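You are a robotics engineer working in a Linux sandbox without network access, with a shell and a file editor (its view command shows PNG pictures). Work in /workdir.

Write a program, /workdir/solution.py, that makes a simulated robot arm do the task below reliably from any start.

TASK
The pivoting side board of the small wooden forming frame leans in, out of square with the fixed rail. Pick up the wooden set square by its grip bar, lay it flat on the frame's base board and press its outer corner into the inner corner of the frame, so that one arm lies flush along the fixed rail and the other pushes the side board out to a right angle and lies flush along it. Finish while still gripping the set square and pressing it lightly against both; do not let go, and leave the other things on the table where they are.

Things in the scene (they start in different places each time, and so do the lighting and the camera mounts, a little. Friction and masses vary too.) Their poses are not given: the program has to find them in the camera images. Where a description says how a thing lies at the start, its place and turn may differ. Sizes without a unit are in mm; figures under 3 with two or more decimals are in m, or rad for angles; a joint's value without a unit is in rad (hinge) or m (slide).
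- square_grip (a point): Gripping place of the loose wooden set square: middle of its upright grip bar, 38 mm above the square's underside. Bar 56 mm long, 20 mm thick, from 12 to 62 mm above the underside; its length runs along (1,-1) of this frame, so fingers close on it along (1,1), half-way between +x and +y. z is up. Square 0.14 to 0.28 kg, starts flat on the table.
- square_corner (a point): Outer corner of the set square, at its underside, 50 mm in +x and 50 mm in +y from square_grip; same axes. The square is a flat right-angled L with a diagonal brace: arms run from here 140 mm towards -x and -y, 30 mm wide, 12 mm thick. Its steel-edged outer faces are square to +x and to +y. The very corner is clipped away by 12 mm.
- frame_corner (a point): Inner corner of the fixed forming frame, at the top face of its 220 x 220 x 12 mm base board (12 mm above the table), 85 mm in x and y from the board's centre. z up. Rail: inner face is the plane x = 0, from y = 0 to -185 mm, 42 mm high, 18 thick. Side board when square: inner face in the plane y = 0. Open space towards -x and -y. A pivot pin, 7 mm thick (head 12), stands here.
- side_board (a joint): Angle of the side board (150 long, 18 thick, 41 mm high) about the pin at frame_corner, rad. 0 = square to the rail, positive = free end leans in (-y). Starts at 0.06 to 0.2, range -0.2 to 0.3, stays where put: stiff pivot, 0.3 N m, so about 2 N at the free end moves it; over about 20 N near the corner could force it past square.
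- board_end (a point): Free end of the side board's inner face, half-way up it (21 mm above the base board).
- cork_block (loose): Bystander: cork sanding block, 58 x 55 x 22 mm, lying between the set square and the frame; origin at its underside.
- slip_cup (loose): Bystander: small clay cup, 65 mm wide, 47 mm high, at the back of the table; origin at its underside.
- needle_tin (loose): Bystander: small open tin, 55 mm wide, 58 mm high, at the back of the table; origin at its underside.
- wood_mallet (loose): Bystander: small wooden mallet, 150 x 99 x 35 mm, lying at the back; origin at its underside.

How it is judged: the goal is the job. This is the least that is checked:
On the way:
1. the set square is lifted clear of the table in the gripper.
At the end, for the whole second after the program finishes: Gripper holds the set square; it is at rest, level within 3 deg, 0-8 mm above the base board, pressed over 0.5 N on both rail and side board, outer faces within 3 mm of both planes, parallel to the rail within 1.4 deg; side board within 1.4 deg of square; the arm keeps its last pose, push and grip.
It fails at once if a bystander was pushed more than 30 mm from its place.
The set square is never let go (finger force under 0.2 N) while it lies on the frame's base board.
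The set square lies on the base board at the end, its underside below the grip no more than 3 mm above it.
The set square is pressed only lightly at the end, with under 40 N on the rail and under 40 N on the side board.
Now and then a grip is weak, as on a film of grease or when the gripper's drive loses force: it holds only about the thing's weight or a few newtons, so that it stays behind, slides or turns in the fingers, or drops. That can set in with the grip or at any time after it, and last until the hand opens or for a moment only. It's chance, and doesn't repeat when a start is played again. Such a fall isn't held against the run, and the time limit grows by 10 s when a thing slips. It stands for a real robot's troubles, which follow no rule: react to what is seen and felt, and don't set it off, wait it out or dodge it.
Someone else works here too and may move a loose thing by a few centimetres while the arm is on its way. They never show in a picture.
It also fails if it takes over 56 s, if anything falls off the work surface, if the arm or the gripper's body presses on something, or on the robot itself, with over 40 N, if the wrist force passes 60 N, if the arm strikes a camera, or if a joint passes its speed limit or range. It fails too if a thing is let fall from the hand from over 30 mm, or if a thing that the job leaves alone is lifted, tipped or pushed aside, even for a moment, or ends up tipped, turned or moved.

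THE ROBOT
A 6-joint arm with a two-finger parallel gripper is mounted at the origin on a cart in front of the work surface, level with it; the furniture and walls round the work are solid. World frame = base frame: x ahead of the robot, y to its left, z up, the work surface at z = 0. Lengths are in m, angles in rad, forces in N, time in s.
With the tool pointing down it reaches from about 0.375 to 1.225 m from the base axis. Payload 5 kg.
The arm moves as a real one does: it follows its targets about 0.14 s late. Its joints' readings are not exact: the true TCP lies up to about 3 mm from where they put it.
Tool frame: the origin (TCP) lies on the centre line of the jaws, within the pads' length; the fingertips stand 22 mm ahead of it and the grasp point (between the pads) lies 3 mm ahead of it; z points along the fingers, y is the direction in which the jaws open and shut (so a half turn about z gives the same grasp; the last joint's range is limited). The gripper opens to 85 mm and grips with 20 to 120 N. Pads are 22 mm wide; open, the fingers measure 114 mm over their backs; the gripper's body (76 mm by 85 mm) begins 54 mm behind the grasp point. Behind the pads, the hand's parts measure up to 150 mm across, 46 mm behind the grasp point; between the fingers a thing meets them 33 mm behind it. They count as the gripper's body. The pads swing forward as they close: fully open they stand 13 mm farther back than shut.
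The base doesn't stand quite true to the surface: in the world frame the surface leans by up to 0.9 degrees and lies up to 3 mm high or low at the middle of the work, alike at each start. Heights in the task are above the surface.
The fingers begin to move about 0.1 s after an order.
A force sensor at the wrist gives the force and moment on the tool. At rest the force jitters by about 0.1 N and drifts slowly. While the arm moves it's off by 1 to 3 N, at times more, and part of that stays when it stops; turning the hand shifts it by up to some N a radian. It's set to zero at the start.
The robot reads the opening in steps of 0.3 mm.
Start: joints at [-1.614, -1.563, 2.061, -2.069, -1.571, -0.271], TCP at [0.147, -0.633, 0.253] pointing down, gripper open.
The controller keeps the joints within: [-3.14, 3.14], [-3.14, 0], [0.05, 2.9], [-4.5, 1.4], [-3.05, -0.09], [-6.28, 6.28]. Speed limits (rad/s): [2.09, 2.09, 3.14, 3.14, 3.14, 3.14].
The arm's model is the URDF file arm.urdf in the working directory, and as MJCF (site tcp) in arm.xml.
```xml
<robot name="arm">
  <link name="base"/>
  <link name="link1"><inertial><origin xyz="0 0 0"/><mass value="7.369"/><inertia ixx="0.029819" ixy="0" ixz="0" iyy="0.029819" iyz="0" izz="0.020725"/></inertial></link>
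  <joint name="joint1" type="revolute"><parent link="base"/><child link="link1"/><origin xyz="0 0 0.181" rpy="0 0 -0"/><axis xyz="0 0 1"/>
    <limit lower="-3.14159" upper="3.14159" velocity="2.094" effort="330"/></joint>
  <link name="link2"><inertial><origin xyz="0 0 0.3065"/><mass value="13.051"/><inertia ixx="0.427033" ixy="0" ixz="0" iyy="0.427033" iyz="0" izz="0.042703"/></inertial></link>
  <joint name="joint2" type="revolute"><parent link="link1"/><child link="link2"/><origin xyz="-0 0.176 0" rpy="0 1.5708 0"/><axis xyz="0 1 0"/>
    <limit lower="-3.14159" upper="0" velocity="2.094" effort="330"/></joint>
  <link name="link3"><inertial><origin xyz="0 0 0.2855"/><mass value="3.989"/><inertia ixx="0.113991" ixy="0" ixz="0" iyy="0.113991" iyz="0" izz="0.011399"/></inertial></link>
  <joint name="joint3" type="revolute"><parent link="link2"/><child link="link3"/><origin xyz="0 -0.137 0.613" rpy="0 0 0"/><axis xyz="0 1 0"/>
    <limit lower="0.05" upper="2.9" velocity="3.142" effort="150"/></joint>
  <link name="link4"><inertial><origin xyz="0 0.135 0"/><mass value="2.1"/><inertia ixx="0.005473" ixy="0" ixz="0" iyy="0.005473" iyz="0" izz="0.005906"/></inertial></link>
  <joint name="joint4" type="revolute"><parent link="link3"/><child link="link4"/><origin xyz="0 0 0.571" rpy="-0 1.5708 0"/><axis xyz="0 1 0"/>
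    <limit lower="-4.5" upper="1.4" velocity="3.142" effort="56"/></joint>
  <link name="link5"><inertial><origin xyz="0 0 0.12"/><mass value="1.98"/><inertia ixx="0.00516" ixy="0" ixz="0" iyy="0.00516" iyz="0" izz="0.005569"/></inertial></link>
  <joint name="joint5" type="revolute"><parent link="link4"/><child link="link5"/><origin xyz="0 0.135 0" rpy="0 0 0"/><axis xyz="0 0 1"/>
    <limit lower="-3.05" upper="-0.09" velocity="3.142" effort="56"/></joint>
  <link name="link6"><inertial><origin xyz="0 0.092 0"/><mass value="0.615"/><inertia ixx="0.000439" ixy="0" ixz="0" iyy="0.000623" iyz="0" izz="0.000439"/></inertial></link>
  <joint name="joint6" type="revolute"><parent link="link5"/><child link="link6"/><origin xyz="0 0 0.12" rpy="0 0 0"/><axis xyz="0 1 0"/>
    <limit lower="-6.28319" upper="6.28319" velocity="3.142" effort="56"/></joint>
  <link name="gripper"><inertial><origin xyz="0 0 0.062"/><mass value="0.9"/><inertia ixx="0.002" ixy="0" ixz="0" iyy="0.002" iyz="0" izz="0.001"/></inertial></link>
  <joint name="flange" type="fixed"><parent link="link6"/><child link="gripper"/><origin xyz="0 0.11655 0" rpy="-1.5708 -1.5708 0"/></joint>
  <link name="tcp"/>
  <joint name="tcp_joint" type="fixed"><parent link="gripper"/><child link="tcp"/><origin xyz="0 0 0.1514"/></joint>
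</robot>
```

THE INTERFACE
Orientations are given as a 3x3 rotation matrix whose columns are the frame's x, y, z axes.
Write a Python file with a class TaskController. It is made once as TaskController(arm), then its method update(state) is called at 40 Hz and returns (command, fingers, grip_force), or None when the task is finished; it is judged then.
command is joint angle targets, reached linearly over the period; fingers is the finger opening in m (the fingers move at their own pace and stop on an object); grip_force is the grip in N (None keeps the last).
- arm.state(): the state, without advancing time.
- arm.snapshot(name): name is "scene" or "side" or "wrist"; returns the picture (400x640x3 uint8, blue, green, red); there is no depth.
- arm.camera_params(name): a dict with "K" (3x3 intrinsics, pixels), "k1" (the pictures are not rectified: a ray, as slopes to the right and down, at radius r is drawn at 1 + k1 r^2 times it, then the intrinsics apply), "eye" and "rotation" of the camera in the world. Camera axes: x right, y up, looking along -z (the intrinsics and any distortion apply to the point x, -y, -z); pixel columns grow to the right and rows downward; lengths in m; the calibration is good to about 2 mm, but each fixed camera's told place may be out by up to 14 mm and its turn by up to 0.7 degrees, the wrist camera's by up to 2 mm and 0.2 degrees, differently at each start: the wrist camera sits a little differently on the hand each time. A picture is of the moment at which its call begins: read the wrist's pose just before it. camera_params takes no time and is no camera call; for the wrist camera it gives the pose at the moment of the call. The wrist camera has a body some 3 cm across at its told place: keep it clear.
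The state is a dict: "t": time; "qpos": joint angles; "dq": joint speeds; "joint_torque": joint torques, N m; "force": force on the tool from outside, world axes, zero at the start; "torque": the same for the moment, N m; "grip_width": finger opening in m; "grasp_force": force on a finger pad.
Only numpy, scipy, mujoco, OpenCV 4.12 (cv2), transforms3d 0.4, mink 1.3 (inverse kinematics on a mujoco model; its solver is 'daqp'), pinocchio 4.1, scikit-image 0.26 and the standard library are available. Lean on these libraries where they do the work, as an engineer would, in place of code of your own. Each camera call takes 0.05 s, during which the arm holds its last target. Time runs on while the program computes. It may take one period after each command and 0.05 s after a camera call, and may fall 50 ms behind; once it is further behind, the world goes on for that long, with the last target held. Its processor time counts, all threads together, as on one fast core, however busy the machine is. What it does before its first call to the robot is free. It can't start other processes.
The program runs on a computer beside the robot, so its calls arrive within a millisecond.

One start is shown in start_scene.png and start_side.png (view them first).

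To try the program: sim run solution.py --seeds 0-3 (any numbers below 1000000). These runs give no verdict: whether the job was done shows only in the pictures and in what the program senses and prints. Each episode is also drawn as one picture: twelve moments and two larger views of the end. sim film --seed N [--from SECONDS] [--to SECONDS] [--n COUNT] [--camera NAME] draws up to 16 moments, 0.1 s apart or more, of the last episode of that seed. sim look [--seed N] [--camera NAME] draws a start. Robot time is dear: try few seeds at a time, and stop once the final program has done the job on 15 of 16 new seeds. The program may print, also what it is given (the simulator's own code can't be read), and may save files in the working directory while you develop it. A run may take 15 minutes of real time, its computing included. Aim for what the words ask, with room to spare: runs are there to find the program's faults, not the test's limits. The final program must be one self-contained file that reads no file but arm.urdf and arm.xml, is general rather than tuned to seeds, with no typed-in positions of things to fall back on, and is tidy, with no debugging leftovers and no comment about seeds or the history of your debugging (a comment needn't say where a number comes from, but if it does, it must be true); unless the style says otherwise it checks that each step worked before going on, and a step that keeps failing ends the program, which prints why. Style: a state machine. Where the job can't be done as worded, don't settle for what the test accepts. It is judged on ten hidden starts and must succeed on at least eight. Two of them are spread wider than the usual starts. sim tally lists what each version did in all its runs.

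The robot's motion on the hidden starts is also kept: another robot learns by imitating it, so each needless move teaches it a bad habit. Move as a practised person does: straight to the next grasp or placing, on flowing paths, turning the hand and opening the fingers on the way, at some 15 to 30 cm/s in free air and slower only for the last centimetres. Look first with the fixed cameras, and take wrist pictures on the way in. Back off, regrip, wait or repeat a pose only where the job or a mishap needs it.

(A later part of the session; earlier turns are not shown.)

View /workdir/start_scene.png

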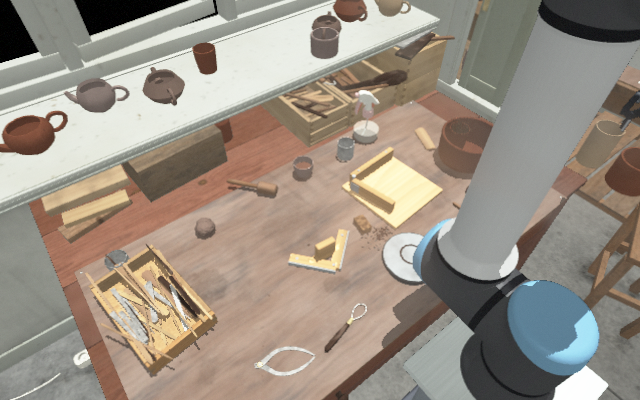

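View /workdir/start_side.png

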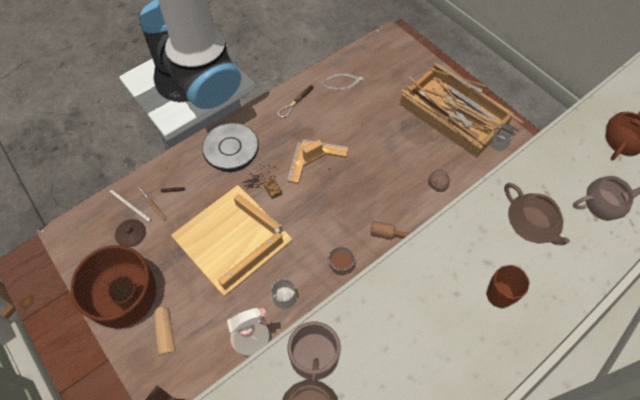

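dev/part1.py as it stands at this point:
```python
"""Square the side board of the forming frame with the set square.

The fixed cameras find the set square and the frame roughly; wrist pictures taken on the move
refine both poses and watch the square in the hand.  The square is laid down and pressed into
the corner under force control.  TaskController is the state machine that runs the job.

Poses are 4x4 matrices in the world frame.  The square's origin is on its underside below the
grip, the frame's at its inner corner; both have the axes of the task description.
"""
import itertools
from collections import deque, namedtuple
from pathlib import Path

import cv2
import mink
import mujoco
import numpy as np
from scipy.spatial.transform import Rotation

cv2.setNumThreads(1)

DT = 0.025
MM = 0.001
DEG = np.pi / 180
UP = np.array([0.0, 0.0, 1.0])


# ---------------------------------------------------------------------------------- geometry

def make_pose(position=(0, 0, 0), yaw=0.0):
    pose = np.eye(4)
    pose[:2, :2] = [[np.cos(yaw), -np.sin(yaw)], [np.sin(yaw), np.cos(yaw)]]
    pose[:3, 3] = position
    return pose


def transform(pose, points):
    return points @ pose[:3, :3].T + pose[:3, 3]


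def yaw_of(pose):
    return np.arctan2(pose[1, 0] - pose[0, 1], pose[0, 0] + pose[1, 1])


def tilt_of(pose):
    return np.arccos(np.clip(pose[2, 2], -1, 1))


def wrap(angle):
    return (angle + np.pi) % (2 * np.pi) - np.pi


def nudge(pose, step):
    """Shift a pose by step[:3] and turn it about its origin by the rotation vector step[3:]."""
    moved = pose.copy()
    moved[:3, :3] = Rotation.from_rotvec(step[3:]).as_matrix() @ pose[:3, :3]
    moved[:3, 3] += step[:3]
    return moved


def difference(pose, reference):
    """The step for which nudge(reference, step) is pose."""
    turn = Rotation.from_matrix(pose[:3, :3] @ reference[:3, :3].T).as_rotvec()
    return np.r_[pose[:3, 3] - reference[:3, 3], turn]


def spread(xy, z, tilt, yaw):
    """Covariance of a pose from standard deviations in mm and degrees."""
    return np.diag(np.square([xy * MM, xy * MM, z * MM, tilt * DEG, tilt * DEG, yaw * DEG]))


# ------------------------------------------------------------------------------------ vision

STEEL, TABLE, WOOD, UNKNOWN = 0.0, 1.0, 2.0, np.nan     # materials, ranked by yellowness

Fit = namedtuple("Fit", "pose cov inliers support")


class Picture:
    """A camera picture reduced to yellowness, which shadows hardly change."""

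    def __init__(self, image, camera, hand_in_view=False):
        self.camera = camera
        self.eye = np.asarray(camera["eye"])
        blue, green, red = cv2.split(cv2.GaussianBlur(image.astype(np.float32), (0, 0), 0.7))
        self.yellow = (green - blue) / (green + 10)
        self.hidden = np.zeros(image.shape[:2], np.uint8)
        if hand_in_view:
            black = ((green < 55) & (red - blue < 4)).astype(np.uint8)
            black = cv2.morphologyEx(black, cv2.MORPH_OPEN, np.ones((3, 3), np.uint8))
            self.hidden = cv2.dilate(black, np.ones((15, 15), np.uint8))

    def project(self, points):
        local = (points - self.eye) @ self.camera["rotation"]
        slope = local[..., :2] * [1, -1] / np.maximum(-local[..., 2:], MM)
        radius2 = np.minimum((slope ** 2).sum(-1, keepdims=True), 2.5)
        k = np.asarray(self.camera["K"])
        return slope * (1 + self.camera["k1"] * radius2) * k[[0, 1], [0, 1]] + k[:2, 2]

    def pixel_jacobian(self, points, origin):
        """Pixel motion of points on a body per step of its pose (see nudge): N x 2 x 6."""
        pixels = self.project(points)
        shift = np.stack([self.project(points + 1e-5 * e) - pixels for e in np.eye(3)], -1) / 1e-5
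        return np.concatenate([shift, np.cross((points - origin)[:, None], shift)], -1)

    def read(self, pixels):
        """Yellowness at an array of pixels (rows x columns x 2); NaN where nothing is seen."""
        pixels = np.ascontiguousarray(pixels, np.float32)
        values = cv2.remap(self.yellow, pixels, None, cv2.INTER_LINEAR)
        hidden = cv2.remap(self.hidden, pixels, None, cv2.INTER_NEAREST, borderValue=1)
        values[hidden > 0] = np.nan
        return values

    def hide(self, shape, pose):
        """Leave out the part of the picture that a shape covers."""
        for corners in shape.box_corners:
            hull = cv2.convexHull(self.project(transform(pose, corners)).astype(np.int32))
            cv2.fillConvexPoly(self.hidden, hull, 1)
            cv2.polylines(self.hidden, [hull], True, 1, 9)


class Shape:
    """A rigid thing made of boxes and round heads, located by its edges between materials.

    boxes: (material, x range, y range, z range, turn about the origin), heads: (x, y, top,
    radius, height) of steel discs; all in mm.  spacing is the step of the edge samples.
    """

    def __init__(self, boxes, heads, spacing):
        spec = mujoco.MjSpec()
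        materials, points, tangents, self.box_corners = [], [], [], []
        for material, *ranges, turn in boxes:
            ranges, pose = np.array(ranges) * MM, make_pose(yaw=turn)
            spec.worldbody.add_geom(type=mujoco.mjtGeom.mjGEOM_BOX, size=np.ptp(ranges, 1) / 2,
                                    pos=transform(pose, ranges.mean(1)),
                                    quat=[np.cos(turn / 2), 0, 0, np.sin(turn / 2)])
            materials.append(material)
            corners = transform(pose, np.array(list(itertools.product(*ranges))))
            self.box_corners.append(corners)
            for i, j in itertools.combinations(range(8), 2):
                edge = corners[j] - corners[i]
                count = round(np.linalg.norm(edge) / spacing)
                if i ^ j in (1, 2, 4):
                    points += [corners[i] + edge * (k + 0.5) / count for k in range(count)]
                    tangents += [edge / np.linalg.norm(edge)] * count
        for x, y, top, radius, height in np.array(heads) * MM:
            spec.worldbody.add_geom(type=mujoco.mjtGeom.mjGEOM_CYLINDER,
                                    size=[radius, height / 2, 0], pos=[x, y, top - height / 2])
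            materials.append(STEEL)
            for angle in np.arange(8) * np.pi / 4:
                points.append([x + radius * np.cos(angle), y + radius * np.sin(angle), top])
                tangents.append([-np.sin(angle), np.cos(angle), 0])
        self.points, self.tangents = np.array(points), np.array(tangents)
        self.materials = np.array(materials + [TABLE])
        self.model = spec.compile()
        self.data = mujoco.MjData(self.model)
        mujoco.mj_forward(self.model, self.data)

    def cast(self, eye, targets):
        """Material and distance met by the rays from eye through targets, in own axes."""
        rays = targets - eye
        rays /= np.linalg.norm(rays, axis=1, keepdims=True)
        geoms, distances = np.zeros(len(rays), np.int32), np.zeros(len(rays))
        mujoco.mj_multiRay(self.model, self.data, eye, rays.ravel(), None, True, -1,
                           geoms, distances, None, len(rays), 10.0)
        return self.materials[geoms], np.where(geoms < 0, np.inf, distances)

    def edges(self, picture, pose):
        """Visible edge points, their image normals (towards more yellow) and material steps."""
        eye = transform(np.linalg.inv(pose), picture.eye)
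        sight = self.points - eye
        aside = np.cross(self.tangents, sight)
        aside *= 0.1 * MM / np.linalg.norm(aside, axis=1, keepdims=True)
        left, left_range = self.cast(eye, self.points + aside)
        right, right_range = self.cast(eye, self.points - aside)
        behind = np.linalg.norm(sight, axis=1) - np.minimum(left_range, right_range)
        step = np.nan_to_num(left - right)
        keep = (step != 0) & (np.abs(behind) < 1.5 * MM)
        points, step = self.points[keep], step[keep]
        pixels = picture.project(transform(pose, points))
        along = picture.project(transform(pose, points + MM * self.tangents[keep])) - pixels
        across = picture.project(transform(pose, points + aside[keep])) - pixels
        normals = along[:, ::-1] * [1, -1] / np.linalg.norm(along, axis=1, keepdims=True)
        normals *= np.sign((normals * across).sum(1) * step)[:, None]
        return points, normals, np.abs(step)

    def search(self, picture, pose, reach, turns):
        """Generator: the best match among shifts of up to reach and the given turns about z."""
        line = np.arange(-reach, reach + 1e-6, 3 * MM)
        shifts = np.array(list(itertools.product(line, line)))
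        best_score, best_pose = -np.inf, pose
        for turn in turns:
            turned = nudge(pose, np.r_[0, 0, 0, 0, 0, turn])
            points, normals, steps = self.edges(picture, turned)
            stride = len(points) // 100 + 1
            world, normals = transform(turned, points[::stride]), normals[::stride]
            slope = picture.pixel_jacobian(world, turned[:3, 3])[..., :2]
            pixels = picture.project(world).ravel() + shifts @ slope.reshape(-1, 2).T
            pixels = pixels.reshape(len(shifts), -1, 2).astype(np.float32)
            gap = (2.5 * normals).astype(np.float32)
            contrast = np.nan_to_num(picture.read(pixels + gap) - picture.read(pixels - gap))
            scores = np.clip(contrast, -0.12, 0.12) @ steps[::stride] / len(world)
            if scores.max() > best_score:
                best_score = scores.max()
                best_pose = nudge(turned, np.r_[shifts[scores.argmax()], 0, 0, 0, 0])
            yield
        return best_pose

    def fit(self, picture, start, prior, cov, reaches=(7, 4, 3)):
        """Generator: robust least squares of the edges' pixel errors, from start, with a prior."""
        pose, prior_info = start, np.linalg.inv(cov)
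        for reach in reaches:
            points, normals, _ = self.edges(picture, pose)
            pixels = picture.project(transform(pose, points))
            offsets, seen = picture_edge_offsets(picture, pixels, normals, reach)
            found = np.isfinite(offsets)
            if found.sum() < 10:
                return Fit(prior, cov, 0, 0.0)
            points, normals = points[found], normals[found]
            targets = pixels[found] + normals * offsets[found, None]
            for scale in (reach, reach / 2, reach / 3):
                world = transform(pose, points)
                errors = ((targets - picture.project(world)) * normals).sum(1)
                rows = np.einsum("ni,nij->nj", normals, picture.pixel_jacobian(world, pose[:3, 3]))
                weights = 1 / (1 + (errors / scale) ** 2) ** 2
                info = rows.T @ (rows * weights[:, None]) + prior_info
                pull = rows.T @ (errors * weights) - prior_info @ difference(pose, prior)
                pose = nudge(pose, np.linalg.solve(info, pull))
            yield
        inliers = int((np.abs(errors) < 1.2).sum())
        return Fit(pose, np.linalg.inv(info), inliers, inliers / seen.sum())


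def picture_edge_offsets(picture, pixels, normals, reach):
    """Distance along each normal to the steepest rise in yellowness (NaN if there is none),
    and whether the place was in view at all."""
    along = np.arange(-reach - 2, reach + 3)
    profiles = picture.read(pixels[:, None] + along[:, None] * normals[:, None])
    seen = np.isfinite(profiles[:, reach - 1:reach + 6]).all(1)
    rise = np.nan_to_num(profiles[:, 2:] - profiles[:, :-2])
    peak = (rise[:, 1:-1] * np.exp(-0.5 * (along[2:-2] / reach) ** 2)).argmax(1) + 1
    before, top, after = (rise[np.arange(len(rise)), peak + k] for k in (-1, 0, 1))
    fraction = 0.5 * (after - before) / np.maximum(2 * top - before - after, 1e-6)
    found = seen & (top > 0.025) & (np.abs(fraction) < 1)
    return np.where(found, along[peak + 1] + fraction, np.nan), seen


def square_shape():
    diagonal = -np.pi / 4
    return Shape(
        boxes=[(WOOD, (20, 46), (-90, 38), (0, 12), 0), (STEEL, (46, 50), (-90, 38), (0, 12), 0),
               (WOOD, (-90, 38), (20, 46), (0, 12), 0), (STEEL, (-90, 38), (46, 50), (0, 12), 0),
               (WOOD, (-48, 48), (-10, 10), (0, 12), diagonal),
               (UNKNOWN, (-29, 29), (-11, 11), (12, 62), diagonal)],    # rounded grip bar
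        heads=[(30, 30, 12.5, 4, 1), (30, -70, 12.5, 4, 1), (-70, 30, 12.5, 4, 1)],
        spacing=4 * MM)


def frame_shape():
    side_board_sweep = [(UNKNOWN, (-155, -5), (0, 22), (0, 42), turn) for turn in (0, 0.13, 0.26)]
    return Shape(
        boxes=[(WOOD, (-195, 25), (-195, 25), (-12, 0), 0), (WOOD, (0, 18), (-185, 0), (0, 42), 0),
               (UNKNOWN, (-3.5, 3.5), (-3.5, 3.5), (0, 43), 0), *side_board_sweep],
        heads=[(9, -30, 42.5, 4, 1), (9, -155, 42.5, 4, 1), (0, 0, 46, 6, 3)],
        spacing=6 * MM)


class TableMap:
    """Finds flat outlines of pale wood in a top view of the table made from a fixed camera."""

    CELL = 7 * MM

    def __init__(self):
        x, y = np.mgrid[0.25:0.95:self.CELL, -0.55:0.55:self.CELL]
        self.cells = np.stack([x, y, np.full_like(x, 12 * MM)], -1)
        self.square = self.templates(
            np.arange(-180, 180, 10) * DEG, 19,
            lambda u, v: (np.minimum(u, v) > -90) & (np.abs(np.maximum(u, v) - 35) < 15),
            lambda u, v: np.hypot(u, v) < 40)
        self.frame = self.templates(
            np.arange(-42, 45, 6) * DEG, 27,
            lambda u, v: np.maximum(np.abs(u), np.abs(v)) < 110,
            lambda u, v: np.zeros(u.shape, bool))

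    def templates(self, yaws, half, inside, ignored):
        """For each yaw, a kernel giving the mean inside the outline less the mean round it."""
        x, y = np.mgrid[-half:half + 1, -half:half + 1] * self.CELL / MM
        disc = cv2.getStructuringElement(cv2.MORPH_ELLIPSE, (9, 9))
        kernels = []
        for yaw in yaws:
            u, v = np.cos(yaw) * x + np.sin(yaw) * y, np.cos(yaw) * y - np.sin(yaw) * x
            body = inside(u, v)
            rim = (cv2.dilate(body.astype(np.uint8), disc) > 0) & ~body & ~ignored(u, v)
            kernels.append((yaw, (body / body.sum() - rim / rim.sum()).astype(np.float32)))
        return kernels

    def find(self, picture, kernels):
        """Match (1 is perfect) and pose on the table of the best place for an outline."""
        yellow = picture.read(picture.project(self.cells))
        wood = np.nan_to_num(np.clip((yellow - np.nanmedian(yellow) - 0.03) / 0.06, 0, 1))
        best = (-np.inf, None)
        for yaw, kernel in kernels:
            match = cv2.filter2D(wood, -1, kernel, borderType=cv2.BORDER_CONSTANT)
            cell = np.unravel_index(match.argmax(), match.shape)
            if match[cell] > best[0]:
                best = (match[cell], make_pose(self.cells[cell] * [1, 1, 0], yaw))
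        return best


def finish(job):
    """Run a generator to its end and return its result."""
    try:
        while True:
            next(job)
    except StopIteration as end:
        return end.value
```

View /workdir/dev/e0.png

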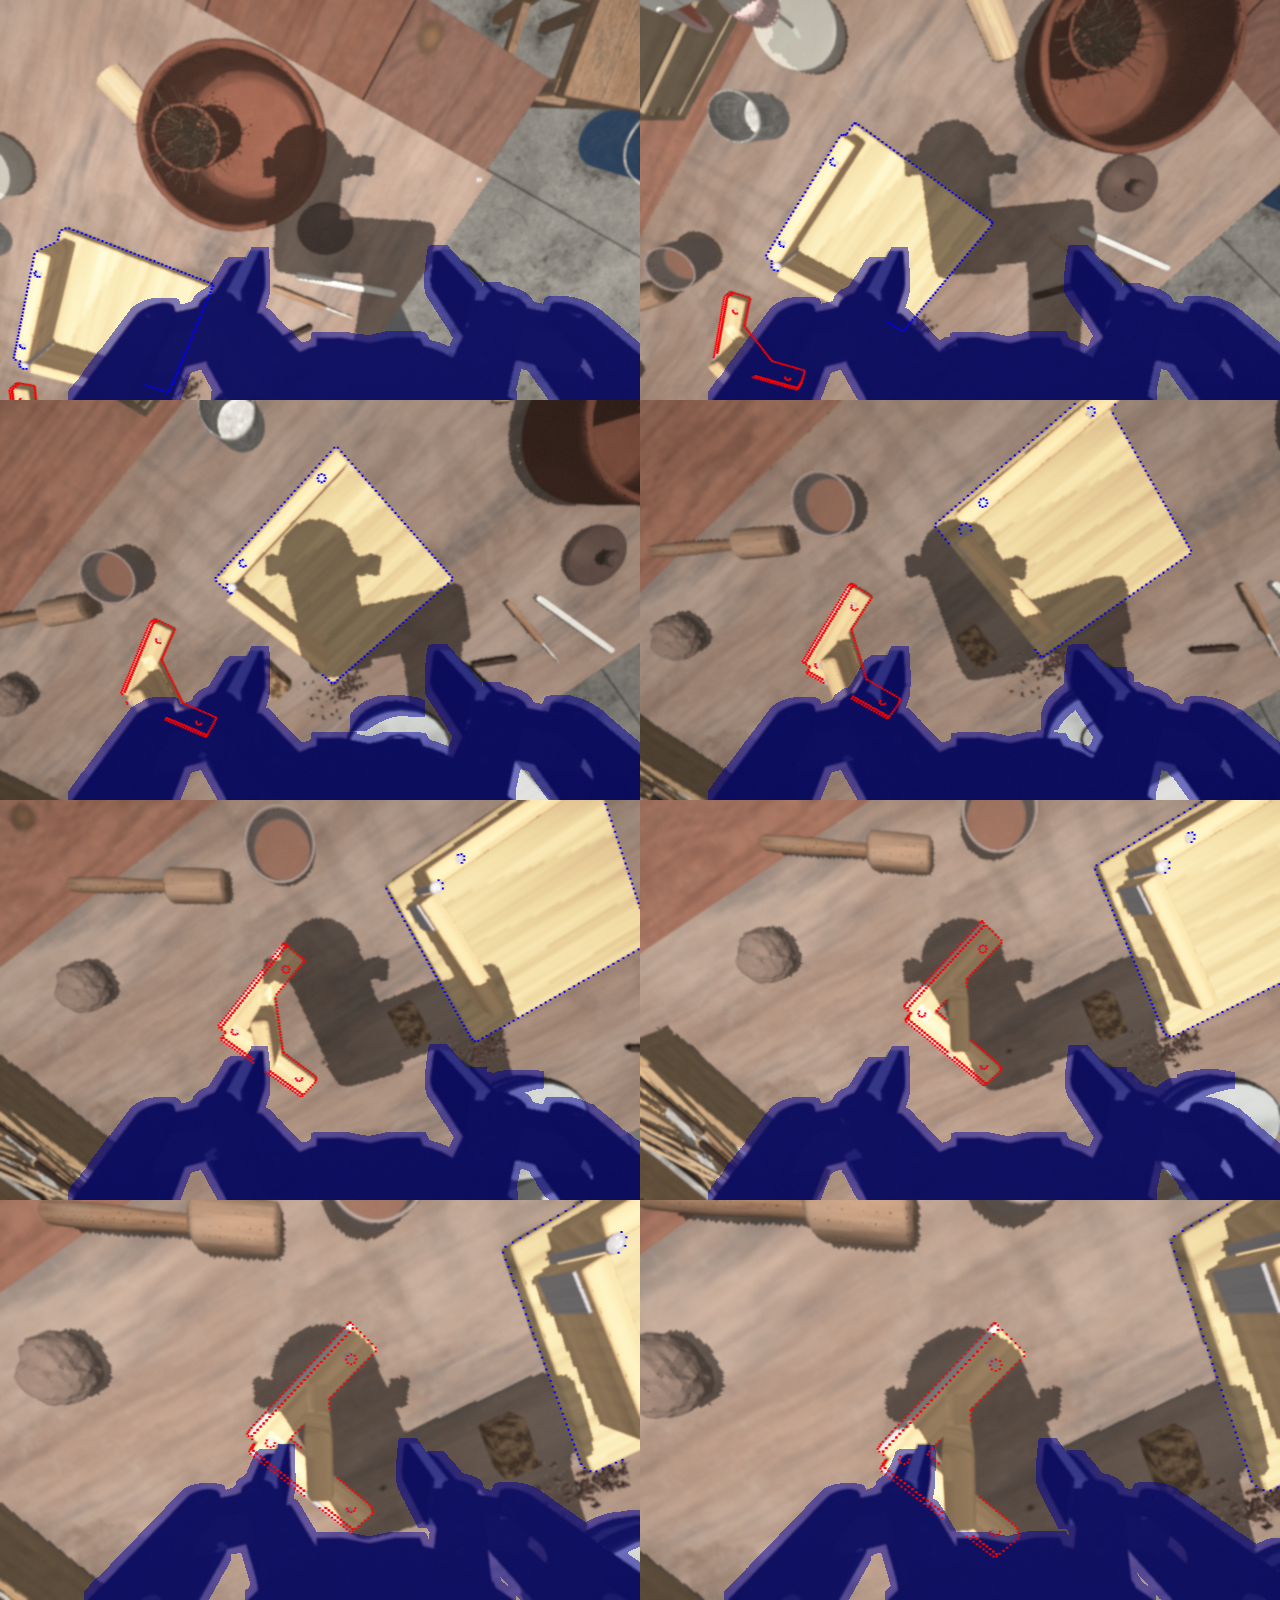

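```bash
cd /workdir; python3 - <<'E'
s=open('dev/part1.py').read()
s=s.replace("(30, -70, 12.5, 4, 1), (-70, 30, 12.5, 4, 1)","(33, -70, 12.5, 4, 1), (-70, 33, 12.5, 4, 1)")
s=s.replace("self.yellow = (green - blue) / (green + 10)","self.yellow = (green - blue) / (np.minimum(green, 190) + 10)    # bright wood bleaches")
s=s.replace("import itertools\n","import itertools\nimport time\n").replace("from scipy.spatial","from scipy import fft\nfrom scipy.spatial")
s=s.replace('''    def search(self, picture, pose, reach, turns):
        """Generator: the best match among shifts of up to reach and the given turns about z."""''','''    def search(self, picture, guesses, reach):
        """Generator: the best match among the guessed poses, shifted by up to reach in x and y."""''')
s=s.replace('''-np.inf, pose
        for turn in turns:
            turned = nudge(pose, np.r_[0, 0, 0, 0, 0, turn])
''','''-np.inf, guesses[0]
        for turned in guesses:
''').replace("turned","guess")
a=s.index("class TableMap"); b=s.index("def finish")
s=s[:a]+'''class TableMap:
    """Finds flat outlines of pale wood in a top view of the table made from a fixed camera."""

    CELL = 7 * MM
    PADDED = (128, 192)

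    def __init__(self):
        x, y = np.mgrid[0.25:0.95:self.CELL, -0.55:0.55:self.CELL]
        self.cells = np.stack([x, y, np.full_like(x, 12 * MM)], -1)
        self.square = self.templates(
            np.arange(-180, 180, 8) * DEG,
            lambda u, v: (np.minimum(u, v) > -90) & (np.abs(np.maximum(u, v) - 35) < 15),
            lambda u, v: np.hypot(u, v) < 40)
        self.frame = self.templates(
            np.arange(-44, 45, 4) * DEG,
            lambda u, v: np.maximum(np.abs(u), np.abs(v)) < 110,
            lambda u, v: np.zeros(u.shape, bool))

    def templates(self, yaws, inside, ignored):
        """For each yaw, the spectrum of a filter: mean inside the outline less mean round it."""
        rows, columns = self.PADDED
        x, y = np.mgrid[-rows // 2:rows // 2, -columns // 2:columns // 2] * self.CELL / MM
        disc = cv2.getStructuringElement(cv2.MORPH_ELLIPSE, (9, 9))
        templates = []
        for yaw in yaws:
            u, v = np.cos(yaw) * x + np.sin(yaw) * y, np.cos(yaw) * y - np.sin(yaw) * x
            body = inside(u, v)
            rim = (cv2.dilate(body.astype(np.uint8), disc) > 0) & ~body & ~ignored(u, v)
            kernel = (body / body.sum() - rim / rim.sum()).astype(np.float32)
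            templates.append((yaw, fft.rfft2(fft.ifftshift(kernel)).conj()))
        return templates

    def find(self, picture, templates):
        """The pose on the table that matches an outline best."""
        yellow = picture.read(picture.project(self.cells))
        wood = np.nan_to_num(np.clip((yellow - np.nanmedian(yellow) - 0.03) / 0.06, 0, 1))
        spectrum = fft.rfft2(wood, self.PADDED)
        matches = np.array([fft.irfft2(spectrum * template)[:wood.shape[0], :wood.shape[1]]
                            for _, template in templates])
        turn, row, column = np.unravel_index(matches.argmax(), matches.shape)
        return make_pose(self.cells[row, column] * [1, 1, 0], templates[turn][0])


'''+s[b:]
open('dev/part1.py','w').write(s)
E
cat > dev/part2.py <<'E'

# ------------------------------------------------------------------------------------ motion

FLIP = np.diag([1.0, -1.0, -1.0, 1.0])      # "hand" poses are the tool's with z turned up
HORIZONTAL = np.array([1, 1, 0, 1, 1, 1])   # masks over a pose vector
VERTICAL = 1 - HORIZONTAL

SPEED = 0.29
TURN_SPEED = 1.5
RAMP = 0.55


class Kinematics:
    def __init__(self):
        model = mujoco.MjModel.from_xml_path(str(Path("arm.xml")))
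        self.measured, self.commanded = mink.Configuration(model), mink.Configuration(model)
        self.task = mink.FrameTask("tcp", "site", position_cost=1.0, orientation_cost=1.0)

    def hand(self, joints):
        self.measured.update(joints)
        return self.measured.get_transform_frame_to_world("tcp", "site").as_matrix() @ FLIP

    def joints(self, hand):
        self.task.set_target(mink.SE3.from_matrix(hand @ FLIP))
        for _ in range(2):
            step = mink.solve_ik(self.commanded, [self.task], 1.0, "daqp", damping=1e-8)
            self.commanded.integrate_inplace(step, 1.0)
        return self.commanded.q


def to_vector(pose, near_yaw=0.0):
    """x, y, z, tilt about x, tilt about y, and the yaw nearest to near_yaw."""
    yaw = near_yaw + wrap(yaw_of(pose) - near_yaw)
    return np.r_[pose[:3, 3], difference(pose, make_pose(yaw=yaw))[3:5], yaw]


def from_vector(vector):
    return nudge(make_pose(yaw=vector[5]), np.r_[vector[:5], 0])


def progress(elapsed, duration):
    """Share of a stroke done: cosine ramps of speed at both ends, steady between."""
    ramp = min(RAMP, duration / 2)
    elapsed = np.clip(elapsed, 0, duration)

    def covered(t):
        return t - ramp / 2 if t > ramp else (t - ramp / np.pi * np.sin(np.pi * t / ramp)) / 2

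    if elapsed < duration / 2:
        return covered(elapsed) / (duration - ramp)
    return 1 - covered(duration - elapsed) / (duration - ramp)


def travel_time(step, speed=SPEED):
    cruise = max(np.linalg.norm(step[:3]) / speed, np.linalg.norm(step[3:]) / TURN_SPEED)
    return max(cruise + min(RAMP, np.sqrt(cruise * RAMP)), 0.25)


class Motion:
    """The hand's target as a sum of overlapping strokes, so that moves flow into each other."""

    def __init__(self, hand):
        self.clock = 0.0
        self.origin = to_vector(hand)
        self.strokes = []

    def at(self, when):
        return self.origin + sum(path(progress(when - start, duration))
                                 for start, duration, path in self.strokes)

    @property
    def goal(self):
        return self.at(np.inf)

    @property
    def remaining(self):
        return max([start + duration - self.clock for start, duration, _ in self.strokes] + [0])

    def advance(self, seconds):
        self.clock += seconds
        for stroke in list(self.strokes):
            start, duration, path = stroke
            if start + duration <= self.clock:
                self.origin = self.origin + path(1.0)
                self.strokes.remove(stroke)

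    def step_to(self, hand):
        goal = self.goal
        return to_vector(hand, goal[5]) - goal

    def add(self, step, duration=None, delay=0.0):
        """Add a straight stroke; returns the time until it ends."""
        duration = duration or travel_time(step)
        self.strokes.append((self.clock + max(delay, 0), duration, lambda share: share * step))
        return max(delay, 0) + duration

    def swing(self, step):
        """Add a level stroke that arcs round the robot's base; returns its duration."""
        begin = complex(*self.goal[:2])
        spiral = np.log((begin + complex(*step[:2])) / begin)

        def path(share):
            shift = begin * (np.exp(share * spiral) - 1)
            return np.r_[shift.real, shift.imag, 0, share * step[3:]]

        length = abs(begin * spiral * np.exp(spiral / 2))
        duration = travel_time(np.r_[length, 0, 0, step[3:]])
        self.strokes.append((self.clock, duration, path))
        return duration

    def halt(self, hand):
        """Drop all strokes and hold the given pose."""
        self.origin = to_vector(hand, self.at(self.clock)[5])
        self.strokes = []


# ----------------------------------------------------------------------------------- the job

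OPENING = 0.058
GRIP_FORCE = 80.0
BAR_THICKNESS = 0.020
GRASP_HEIGHT = 0.041        # TCP above the square's underside
HOVER = 0.075               # TCP above the grasp, fingertips clear of the bar
CARRY_HEIGHT = 0.085        # underside of the square, clear of the rail and the pin
SENSOR_HEIGHT = 0.1514      # force sensor above the TCP
SEATED = make_pose((-0.050, -0.050, 0))     # the square's goal in the frame
LANDING = np.array([-0.009, -0.042])        # put down this far from it, clear of the leaning board
FEEL_GAP = 0.005            # the last of the way down is made by feel

PRESS = np.array([7.0, 8.0, 3.5])   # N on the rail, the side board and the base board
SLIDE_PRESS = 3.0                   # N on the rail while sliding along it

MAX_GRASPS = 5


class Failure(Exception):
    """A step cannot be done; the message says why."""


class TaskController:
    """State machine.  Each state is a generator that yields once a control period and returns
    the next state:

    survey -> approach -> grasp -> carry -> lay -> press -> verify
    """

    def __init__(self, arm):
        self.arm = arm
        self.kinematics = Kinematics()
        self.table_map = TableMap()
        self.square_shape, self.frame_shape = square_shape(), frame_shape()
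        self.square = self.frame = self.frame_cov = self.in_hand = self.grip = None
        self.opening = OPENING
        self.grasps = 0
        self.wrenches = deque(maxlen=6)
        self.tare = np.zeros(6)
        self.wanted = self.shutter = self.job = None
        self.last_picture = -np.inf
        self.sense(arm.state())
        self.kinematics.commanded.update(self.state["qpos"])
        self.motion = Motion(self.hand)
        self.machine = self.run()

    def update(self, state):
        self.sense(state)
        self.work_on_pictures()
        try:
            next(self.machine)
        except StopIteration:
            return None
        # The target is held during a picture: lead it by half that time to keep the move even.
        self.shutter, self.wanted = self.wanted, None
        self.motion.advance(DT)
        target = self.motion.at(self.motion.clock + (DT if self.shutter else 0))
        return self.kinematics.joints(from_vector(target)), self.opening, GRIP_FORCE

    def run(self):
        state = self.survey
        try:
            while state:
                self.report(state.__name__)
                self.wanted = self.job = None
                state = yield from state()
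        except Failure as failure:
            self.report(f"stopped: {failure}")

    def report(self, text):
        print(f"{self.state['t']:5.1f} s  {text}")

    # Sensing

    def sense(self, state):
        self.state = state
        self.hand = self.kinematics.hand(state["qpos"])
        self.wrenches.append(np.r_[state["force"], state["torque"]])

    def set_tare(self):
        self.tare = np.mean(self.wrenches, axis=0)

    def wrench(self):
        return self.wrenches[-1] - self.tare

    def holding(self):
        return abs(self.state["grip_width"] - BAR_THICKNESS) < 5 * MM

    def watch(self, handler, interval=0.0):
        """Ask for a wrist picture for handler, unless one is in work or was taken just now."""
        if not self.job and self.motion.clock - self.last_picture >= interval:
            self.wanted = handler

    def work_on_pictures(self):
        """Take the picture asked for, and give its handler a slice of the period."""
        budget = 0.012
        if self.shutter:
            camera = self.arm.camera_params("wrist")
            image = self.arm.snapshot("wrist")
            self.motion.advance(2 * DT)
            self.last_picture = self.motion.clock
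            budget = 0.035
        deadline = time.process_time() + budget
        if self.shutter:
            self.job = self.shutter(Picture(image, camera, hand_in_view=True), self.hand)
            self.sense(self.arm.state())
        while self.job and time.process_time() < deadline:
            if next(self.job, True):
                self.job = None

    def look(self, handler):
        """Have one wrist picture taken and handled."""
        self.watch(handler)
        yield
        while self.job:
            yield

    def find_from_afar(self, pictures, shape, templates, origin):
        """Pose of a thing from the fixed cameras, or None."""
        fits = []
        for picture in pictures:
            guess = self.table_map.find(picture, templates) @ origin
            fits.append(finish(shape.fit(picture, guess, guess, spread(20, 1, 0.5, 10), (5, 3, 3))))
        fits = sorted((fit for fit in fits if fit.support > 0.7 and fit.inliers > 40),
                      key=lambda fit: -fit.support)
        if not fits:
            return None
        apart = difference(fits[-1].pose, fits[0].pose)
        agree = np.linalg.norm(apart[:3]) < 0.06 and abs(apart[5]) < 5 * DEG
        return nudge(fits[0].pose, apart / 2 * agree)

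    def see_square(self, picture, hand):
        """Picture handler: locate the square where it lies, allowing for its having been moved."""
        shape, cov = self.square_shape, spread(30, 3, 0.7, 15)
        fit = yield from shape.fit(picture, self.square, self.square, cov)
        if fit.support < 0.85:
            turns = np.arange(-4, 5) * 6 * DEG
            guesses = [nudge(self.square, np.r_[0, 0, 0, 0, 0, turn]) for turn in turns]
            start = yield from shape.search(picture, guesses, 0.06)
            fit = yield from shape.fit(picture, start, self.square, cov)
        self.sighting = None
        if fit.support > 0.7 and fit.inliers > 100:
            self.square, self.sighting = fit.pose, hand
        yield from self.see_frame(picture, self.square)

    def see_frame(self, picture, square):
        """Refine the frame's pose; older sightings fade, as the arm's errors change with its pose."""
        shape = self.frame_shape
        picture.hide(self.square_shape, square)
        start, cov = self.frame, self.frame_cov + spread(1.5, 0.8, 0.1, 0.1)
        if self.frame_cov[0, 0] + self.frame_cov[1, 1] > (4 * MM) ** 2:
            start = yield from shape.search(picture, [self.frame], 0.03)
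        fit = yield from shape.fit(picture, start, self.frame, cov)
        if fit.support > 0.75 and fit.inliers > 35:
            self.frame, self.frame_cov = fit.pose, fit.cov

    def see_held(self, picture, hand):
        """Picture handler: locate the square in the hand, then the frame."""
        expected = hand @ self.in_hand
        fit = yield from self.square_shape.fit(picture, expected, expected, spread(3, 3, 1, 1))
        if fit.support > 0.5:
            self.in_hand = np.linalg.inv(hand) @ fit.pose
        yield from self.see_frame(picture, hand @ self.in_hand)

    # States

    def survey(self):
        """Find the square and the frame with the fixed cameras."""
        for _ in range(3):
            pictures = [Picture(self.arm.snapshot(name), self.arm.camera_params(name))
                        for name in ("scene", "side")]
            self.square = self.find_from_afar(pictures, self.square_shape, self.table_map.square,
                                              np.eye(4))
            self.frame = self.find_from_afar(pictures, self.frame_shape, self.table_map.frame,
                                             make_pose((0.085, 0.085, 0.012)))
            self.frame_cov = spread(15, 3, 0.6, 0.7)
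            if self.square is not None and self.frame is not None:
                return self.approach
            yield
        raise Failure("the fixed cameras do not show both the set square and the frame")

    def approach(self):
        """Swing over the square and go down round its bar, steering by wrist pictures."""
        motion = self.motion
        self.opening = OPENING
        self.grip = min((make_pose((0, 0, GRASP_HEIGHT), yaw) for yaw in (-45 * DEG, 135 * DEG)),
                        key=lambda grip: abs(motion.step_to(self.square @ grip)[5]))
        above = self.grip @ make_pose((0, 0, HOVER))
        step = motion.step_to(self.square @ above)
        duration = motion.swing(step * HORIZONTAL)
        sink = travel_time(step * VERTICAL, 0.16)
        motion.add(step * VERTICAL, sink, delay=duration + 0.25 - sink)
        while motion.remaining > 1.0:
            yield
        for _ in range(8):
            yield from self.look(self.see_square)
            if self.sighting is not None:
                correction = motion.step_to(self.square @ above)
                delay = motion.add(correction, max(travel_time(correction), 0.4))
                if np.linalg.norm(difference(self.sighting, self.square @ above)[:3]) < 0.055:
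                    shifted = np.linalg.norm(correction[:2]) > 8 * MM
                    motion.add(motion.step_to(self.square @ self.grip), 0.9,
                               delay=delay - 0.25 if shifted else 0)
                    return self.grasp
            while motion.clock < self.last_picture + 0.25:
                yield
        raise Failure("the wrist camera does not show the set square")

    def grasp(self):
        motion = self.motion
        while self.hand[2, 3] > motion.goal[2] + HOVER - 0.005:
            yield
        yield from self.look(self.see_square)
        motion.add(motion.step_to(self.square @ self.grip), 0.3)
        while motion.remaining > 0.1:
            yield
        self.opening = 0.0
        for _ in range(60):
            yield
            if self.holding() and self.state["grasp_force"] > 0.5 * GRIP_FORCE:
                break
        self.in_hand = np.linalg.inv(self.grip)
        yield from self.look(self.see_held)
        return self.carry

    def landing_hand(self, height):
        square = self.frame @ SEATED @ make_pose((*LANDING, height))
        return square @ np.linalg.inv(self.in_hand)

    def carry(self):
        motion = self.motion
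        lift = motion.step_to(self.landing_hand(CARRY_HEIGHT - 0.012))
        motion.add(lift * VERTICAL, 0.8)
        arrival = motion.clock + motion.add(lift * HORIZONTAL, delay=0.4)
        while motion.clock < arrival - 0.3:
            yield from self.look(self.see_held)
            correction = motion.step_to(self.landing_hand(CARRY_HEIGHT - 0.012))
            motion.add(correction, 0.5)
            while motion.clock < min(self.last_picture + 0.35, arrival - 0.3):
                yield
        motion.add(motion.step_to(self.landing_hand(FEEL_GAP)), 1.0)
        while motion.remaining > 0.55:
            yield
        yield from self.look(self.see_held)
        motion.add(motion.step_to(self.landing_hand(FEEL_GAP)), 0.4)
        while motion.remaining > 0:
            yield
        return self.lay

    def contact(self):
        """Force that the square exerts, and moment on it about its origin, in the frame's axes."""
        force, moment = np.split(self.wrench(), 2)
        lever = transform(self.hand, SENSOR_HEIGHT * UP) - (self.hand @ self.in_hand)[:3, 3]
        axes = self.frame[:3, :3]
        return -force @ axes, (moment + np.cross(lever, force)) @ axes

    def comply(self, velocity, spin):
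        """Move the target for one period; the turn is about the square's origin."""
        axes = self.frame[:3, :3]
        velocity, spin = axes @ velocity, axes @ spin
        lever = -self.hand[:3, :3] @ self.in_hand[:3, 3]
        self.motion.origin = self.motion.origin + DT * np.r_[velocity + np.cross(spin, lever), spin]

    def gap(self):
        """From the square's target to its seat, in the frame's axes."""
        square = from_vector(self.motion.origin) @ self.in_hand
        return SEATED[:3, 3] - transform(np.linalg.inv(self.frame), square[:3, 3])

    def lay(self):
        for _ in range(6):
            self.comply(-0.006 * UP, np.zeros(3))
            yield
        self.set_tare()
        for _ in range(120):
            force, _ = self.contact()
            if -force[2] > 1.2:
                return self.press
            self.comply(-0.006 * UP, np.zeros(3))
            yield
        raise Failure("no base board felt")

    def press(self):
        for k in range(240):
            force, moment = self.contact()
            gap = self.gap()
            want = PRESS * [1, 1, -1]
            velocity = 0.0003 * (want - force)
            ease = min(1, k / 12)
            velocity[:2] += ease * np.clip(4 * (gap[:2] - 0.0015), 0, 0.04)
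            self.comply(velocity, 0.03 * moment * [1, 1, 0])
            yield
        yield from self.look(self.see_held)
        for k in range(60):
            yield
E
cat > dev/dbg.py <<'E'

import pickle as _pk, os as _os
_Base=TaskController
class _Arm:
    def __init__(s,a,rec): s.a=a; s.rec=rec
    def state(s): return s.a.state()
    def camera_params(s,n): return s.a.camera_params(n)
    def snapshot(s,n):
        st=s.a.state(); p=s.a.camera_params(n); im=s.a.snapshot(n); s.rec.append((n,st,p,im)); return im
_fit=Shape.fit
_FITS=[]
def _f(self,picture,*a,**k):
    r=yield from _fit(self,picture,*a,**k)
    _FITS.append((picture.eye.copy(),'S' if len(self.box_corners)==6 and self.materials[1]==STEEL else 'F',r.pose,r.cov,r.inliers,r.support))
    return r
Shape.fit=_f
class TaskController(_Base):
    def __init__(s,arm):
        s._pics=[]; s._log=[]; s._name=''; s._saved=0
        super().__init__(_Arm(arm,s._pics))
    def report(s,t):
        if ' ' not in t: s._name=t
        super().report(t)
    def _save(s):
        key='%d'%int(s._pics[0][2]['eye'][0]*1e6)
        _pk.dump(dict(pics=s._pics,log=s._log,fits=_FITS),open('/workdir/dev/log/%s.pkl'%key,'wb')); print('log',key)
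    def update(s,st):
        try: r=super().update(st)
        except Exception:
            s._save(); raise
        d=dict(st=st,name=s._name,hand=s.hand,cmd=s.motion.at(s.motion.clock),frame=s.frame,in_hand=s.in_hand,square=s.square,tare=s.tare,opening=s.opening)
        if s.in_hand is not None: d['c']=s.contact()
        s._log.append(d)
        if r is None or (st['t']>50 and not s._saved): s._saved=1; s._save()
        return r
E
mkdir -p dev/log; cat > dev/build.sh <<'E'
cd /workdir; cat dev/part1.py dev/part2.py > solution.py; cat solution.py dev/dbg.py > dev/logged.py
E
cat > dev/show.py <<'E'
import sys,pickle; sys.path.insert(0,'/workdir'); from solution import *
np.set_printoptions(suppress=True,linewidth=220)
D=pickle.load(open(f'/workdir/dev/log/{sys.argv[1]}.pkl','rb')); mode=sys.argv[2]
U=np.array([MM]*3+[DEG]*3)
K=Kinematics()
if mode=='fits':
  for n,st,p,im in D['pics']:
    h=K.hand(st['qpos']); print(n,round(st['t'],2),(to_vector(h)/U).round(1))
    for e,k,pose,cov,ni,su in D['fits']:
      if np.allclose(e,p['eye'],atol=1e-7): print('     ',k,(to_vector(pose)/U).round(2),ni,round(su,2),(np.sqrt(np.diag(cov))/U).round(1), (to_vector(np.linalg.inv(h)@pose)/U).round(2) if k=='S' and n=='wrist' else '')
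if mode=='log':
  t0,t1,k=float(sys.argv[3]),float(sys.argv[4]),int(sys.argv[5]); pv=None
  for i,d in enumerate(D['log']):
    st=d['st']; v=0 if pv is None else np.linalg.norm(d['hand'][:3,3]-pv[0])/(d['st']['t']-pv[1]); pv=(d['hand'][:3,3],st['t'])
    if t0<=st['t']<=t1 and i%k==0:
      s=f"{st['t']:.2f} {d['name'][:5]} w{st['grip_width']*1e3:.1f} g{st['grasp_force']:.1f} "
      if d['name'] in('lay','press','verify') and d['in_hand'] is not None:
        Fi=np.linalg.inv(d['frame']@SEATED)
        print(s,(to_vector(Fi@d['hand']@d['in_hand'])/U).round(2),((d['cmd']-to_vector(d['hand'],d['cmd'][5]))/U)[:3].round(2),d['c'][0].round(1),d['c'][1].round(2))
      else: print(s,(to_vector(d['hand'])/U).round(1),f"v{v:.2f}",st['force'].round(1))
if mode=='pics':
  SQ,FR=square_shape(),frame_shape(); ims=[]
  t0=float(sys.argv[3]) if len(sys.argv)>3 else 0
  for n,st,p,im in D['pics']:
    if n!='wrist' or st['t']<t0: continue
    pic=Picture(im,p); im=im.copy(); last={}
    for e,k,pose,cov,ni,su in D['fits']:
      if np.allclose(e,p['eye'],atol=1e-7): last[k]=pose
    for k,pose in last.items():
        sh=SQ if k=='S' else FR
        for u in pic.project(transform(pose,sh.edges(pic,pose)[0])): cv2.circle(im,tuple((u*16).astype(int).tolist()),6,(0,0,255) if k=='S' else (255,0,0),-1,cv2.LINE_AA,4)
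    cv2.putText(im,'%.2f'%st['t'],(5,20),0,.7,(0,255,0),2); ims.append(im)
  ims=ims[:12]
  while len(ims)%3: ims.append(ims[0]*0)
  cv2.imwrite('/workdir/dev/p.png',np.vstack([np.hstack(ims[i:i+3]) for i in range(0,len(ims),3)]))
E
sh dev/build.sh; sim run dev/logged.py --seeds 0-1
```

```text
seed 0: ran (17.37 s, 0.07 s of it while the program computed)
  peaks (forces smoothed over 0.04 s; joint_speed as a share of its limit): {'wrist_N': 14.96, 'joint_speed': 0.41}
  printed:
      0.0 s  survey
      0.0 s  approach
      3.0 s  grasp
      4.3 s  carry
      8.0 s  lay
      8.4 s  press
    log 4499
seed 1: ran (18.54 s, 0.14 s of it while the program computed)
  peaks (forces smoothed over 0.04 s; joint_speed as a share of its limit): {'wrist_N': 12.0, 'joint_speed': 0.27}
  printed:
      0.0 s  survey
      0.0 s  approach
      4.6 s  grasp
      5.9 s  carry
      9.0 s  lay
      9.7 s  press
    log 24138
seed 0 drawn, picture: /workdir/pics/film_12_0.png
seed 1 drawn, picture: /workdir/pics/film_12_1.png
2 run
```

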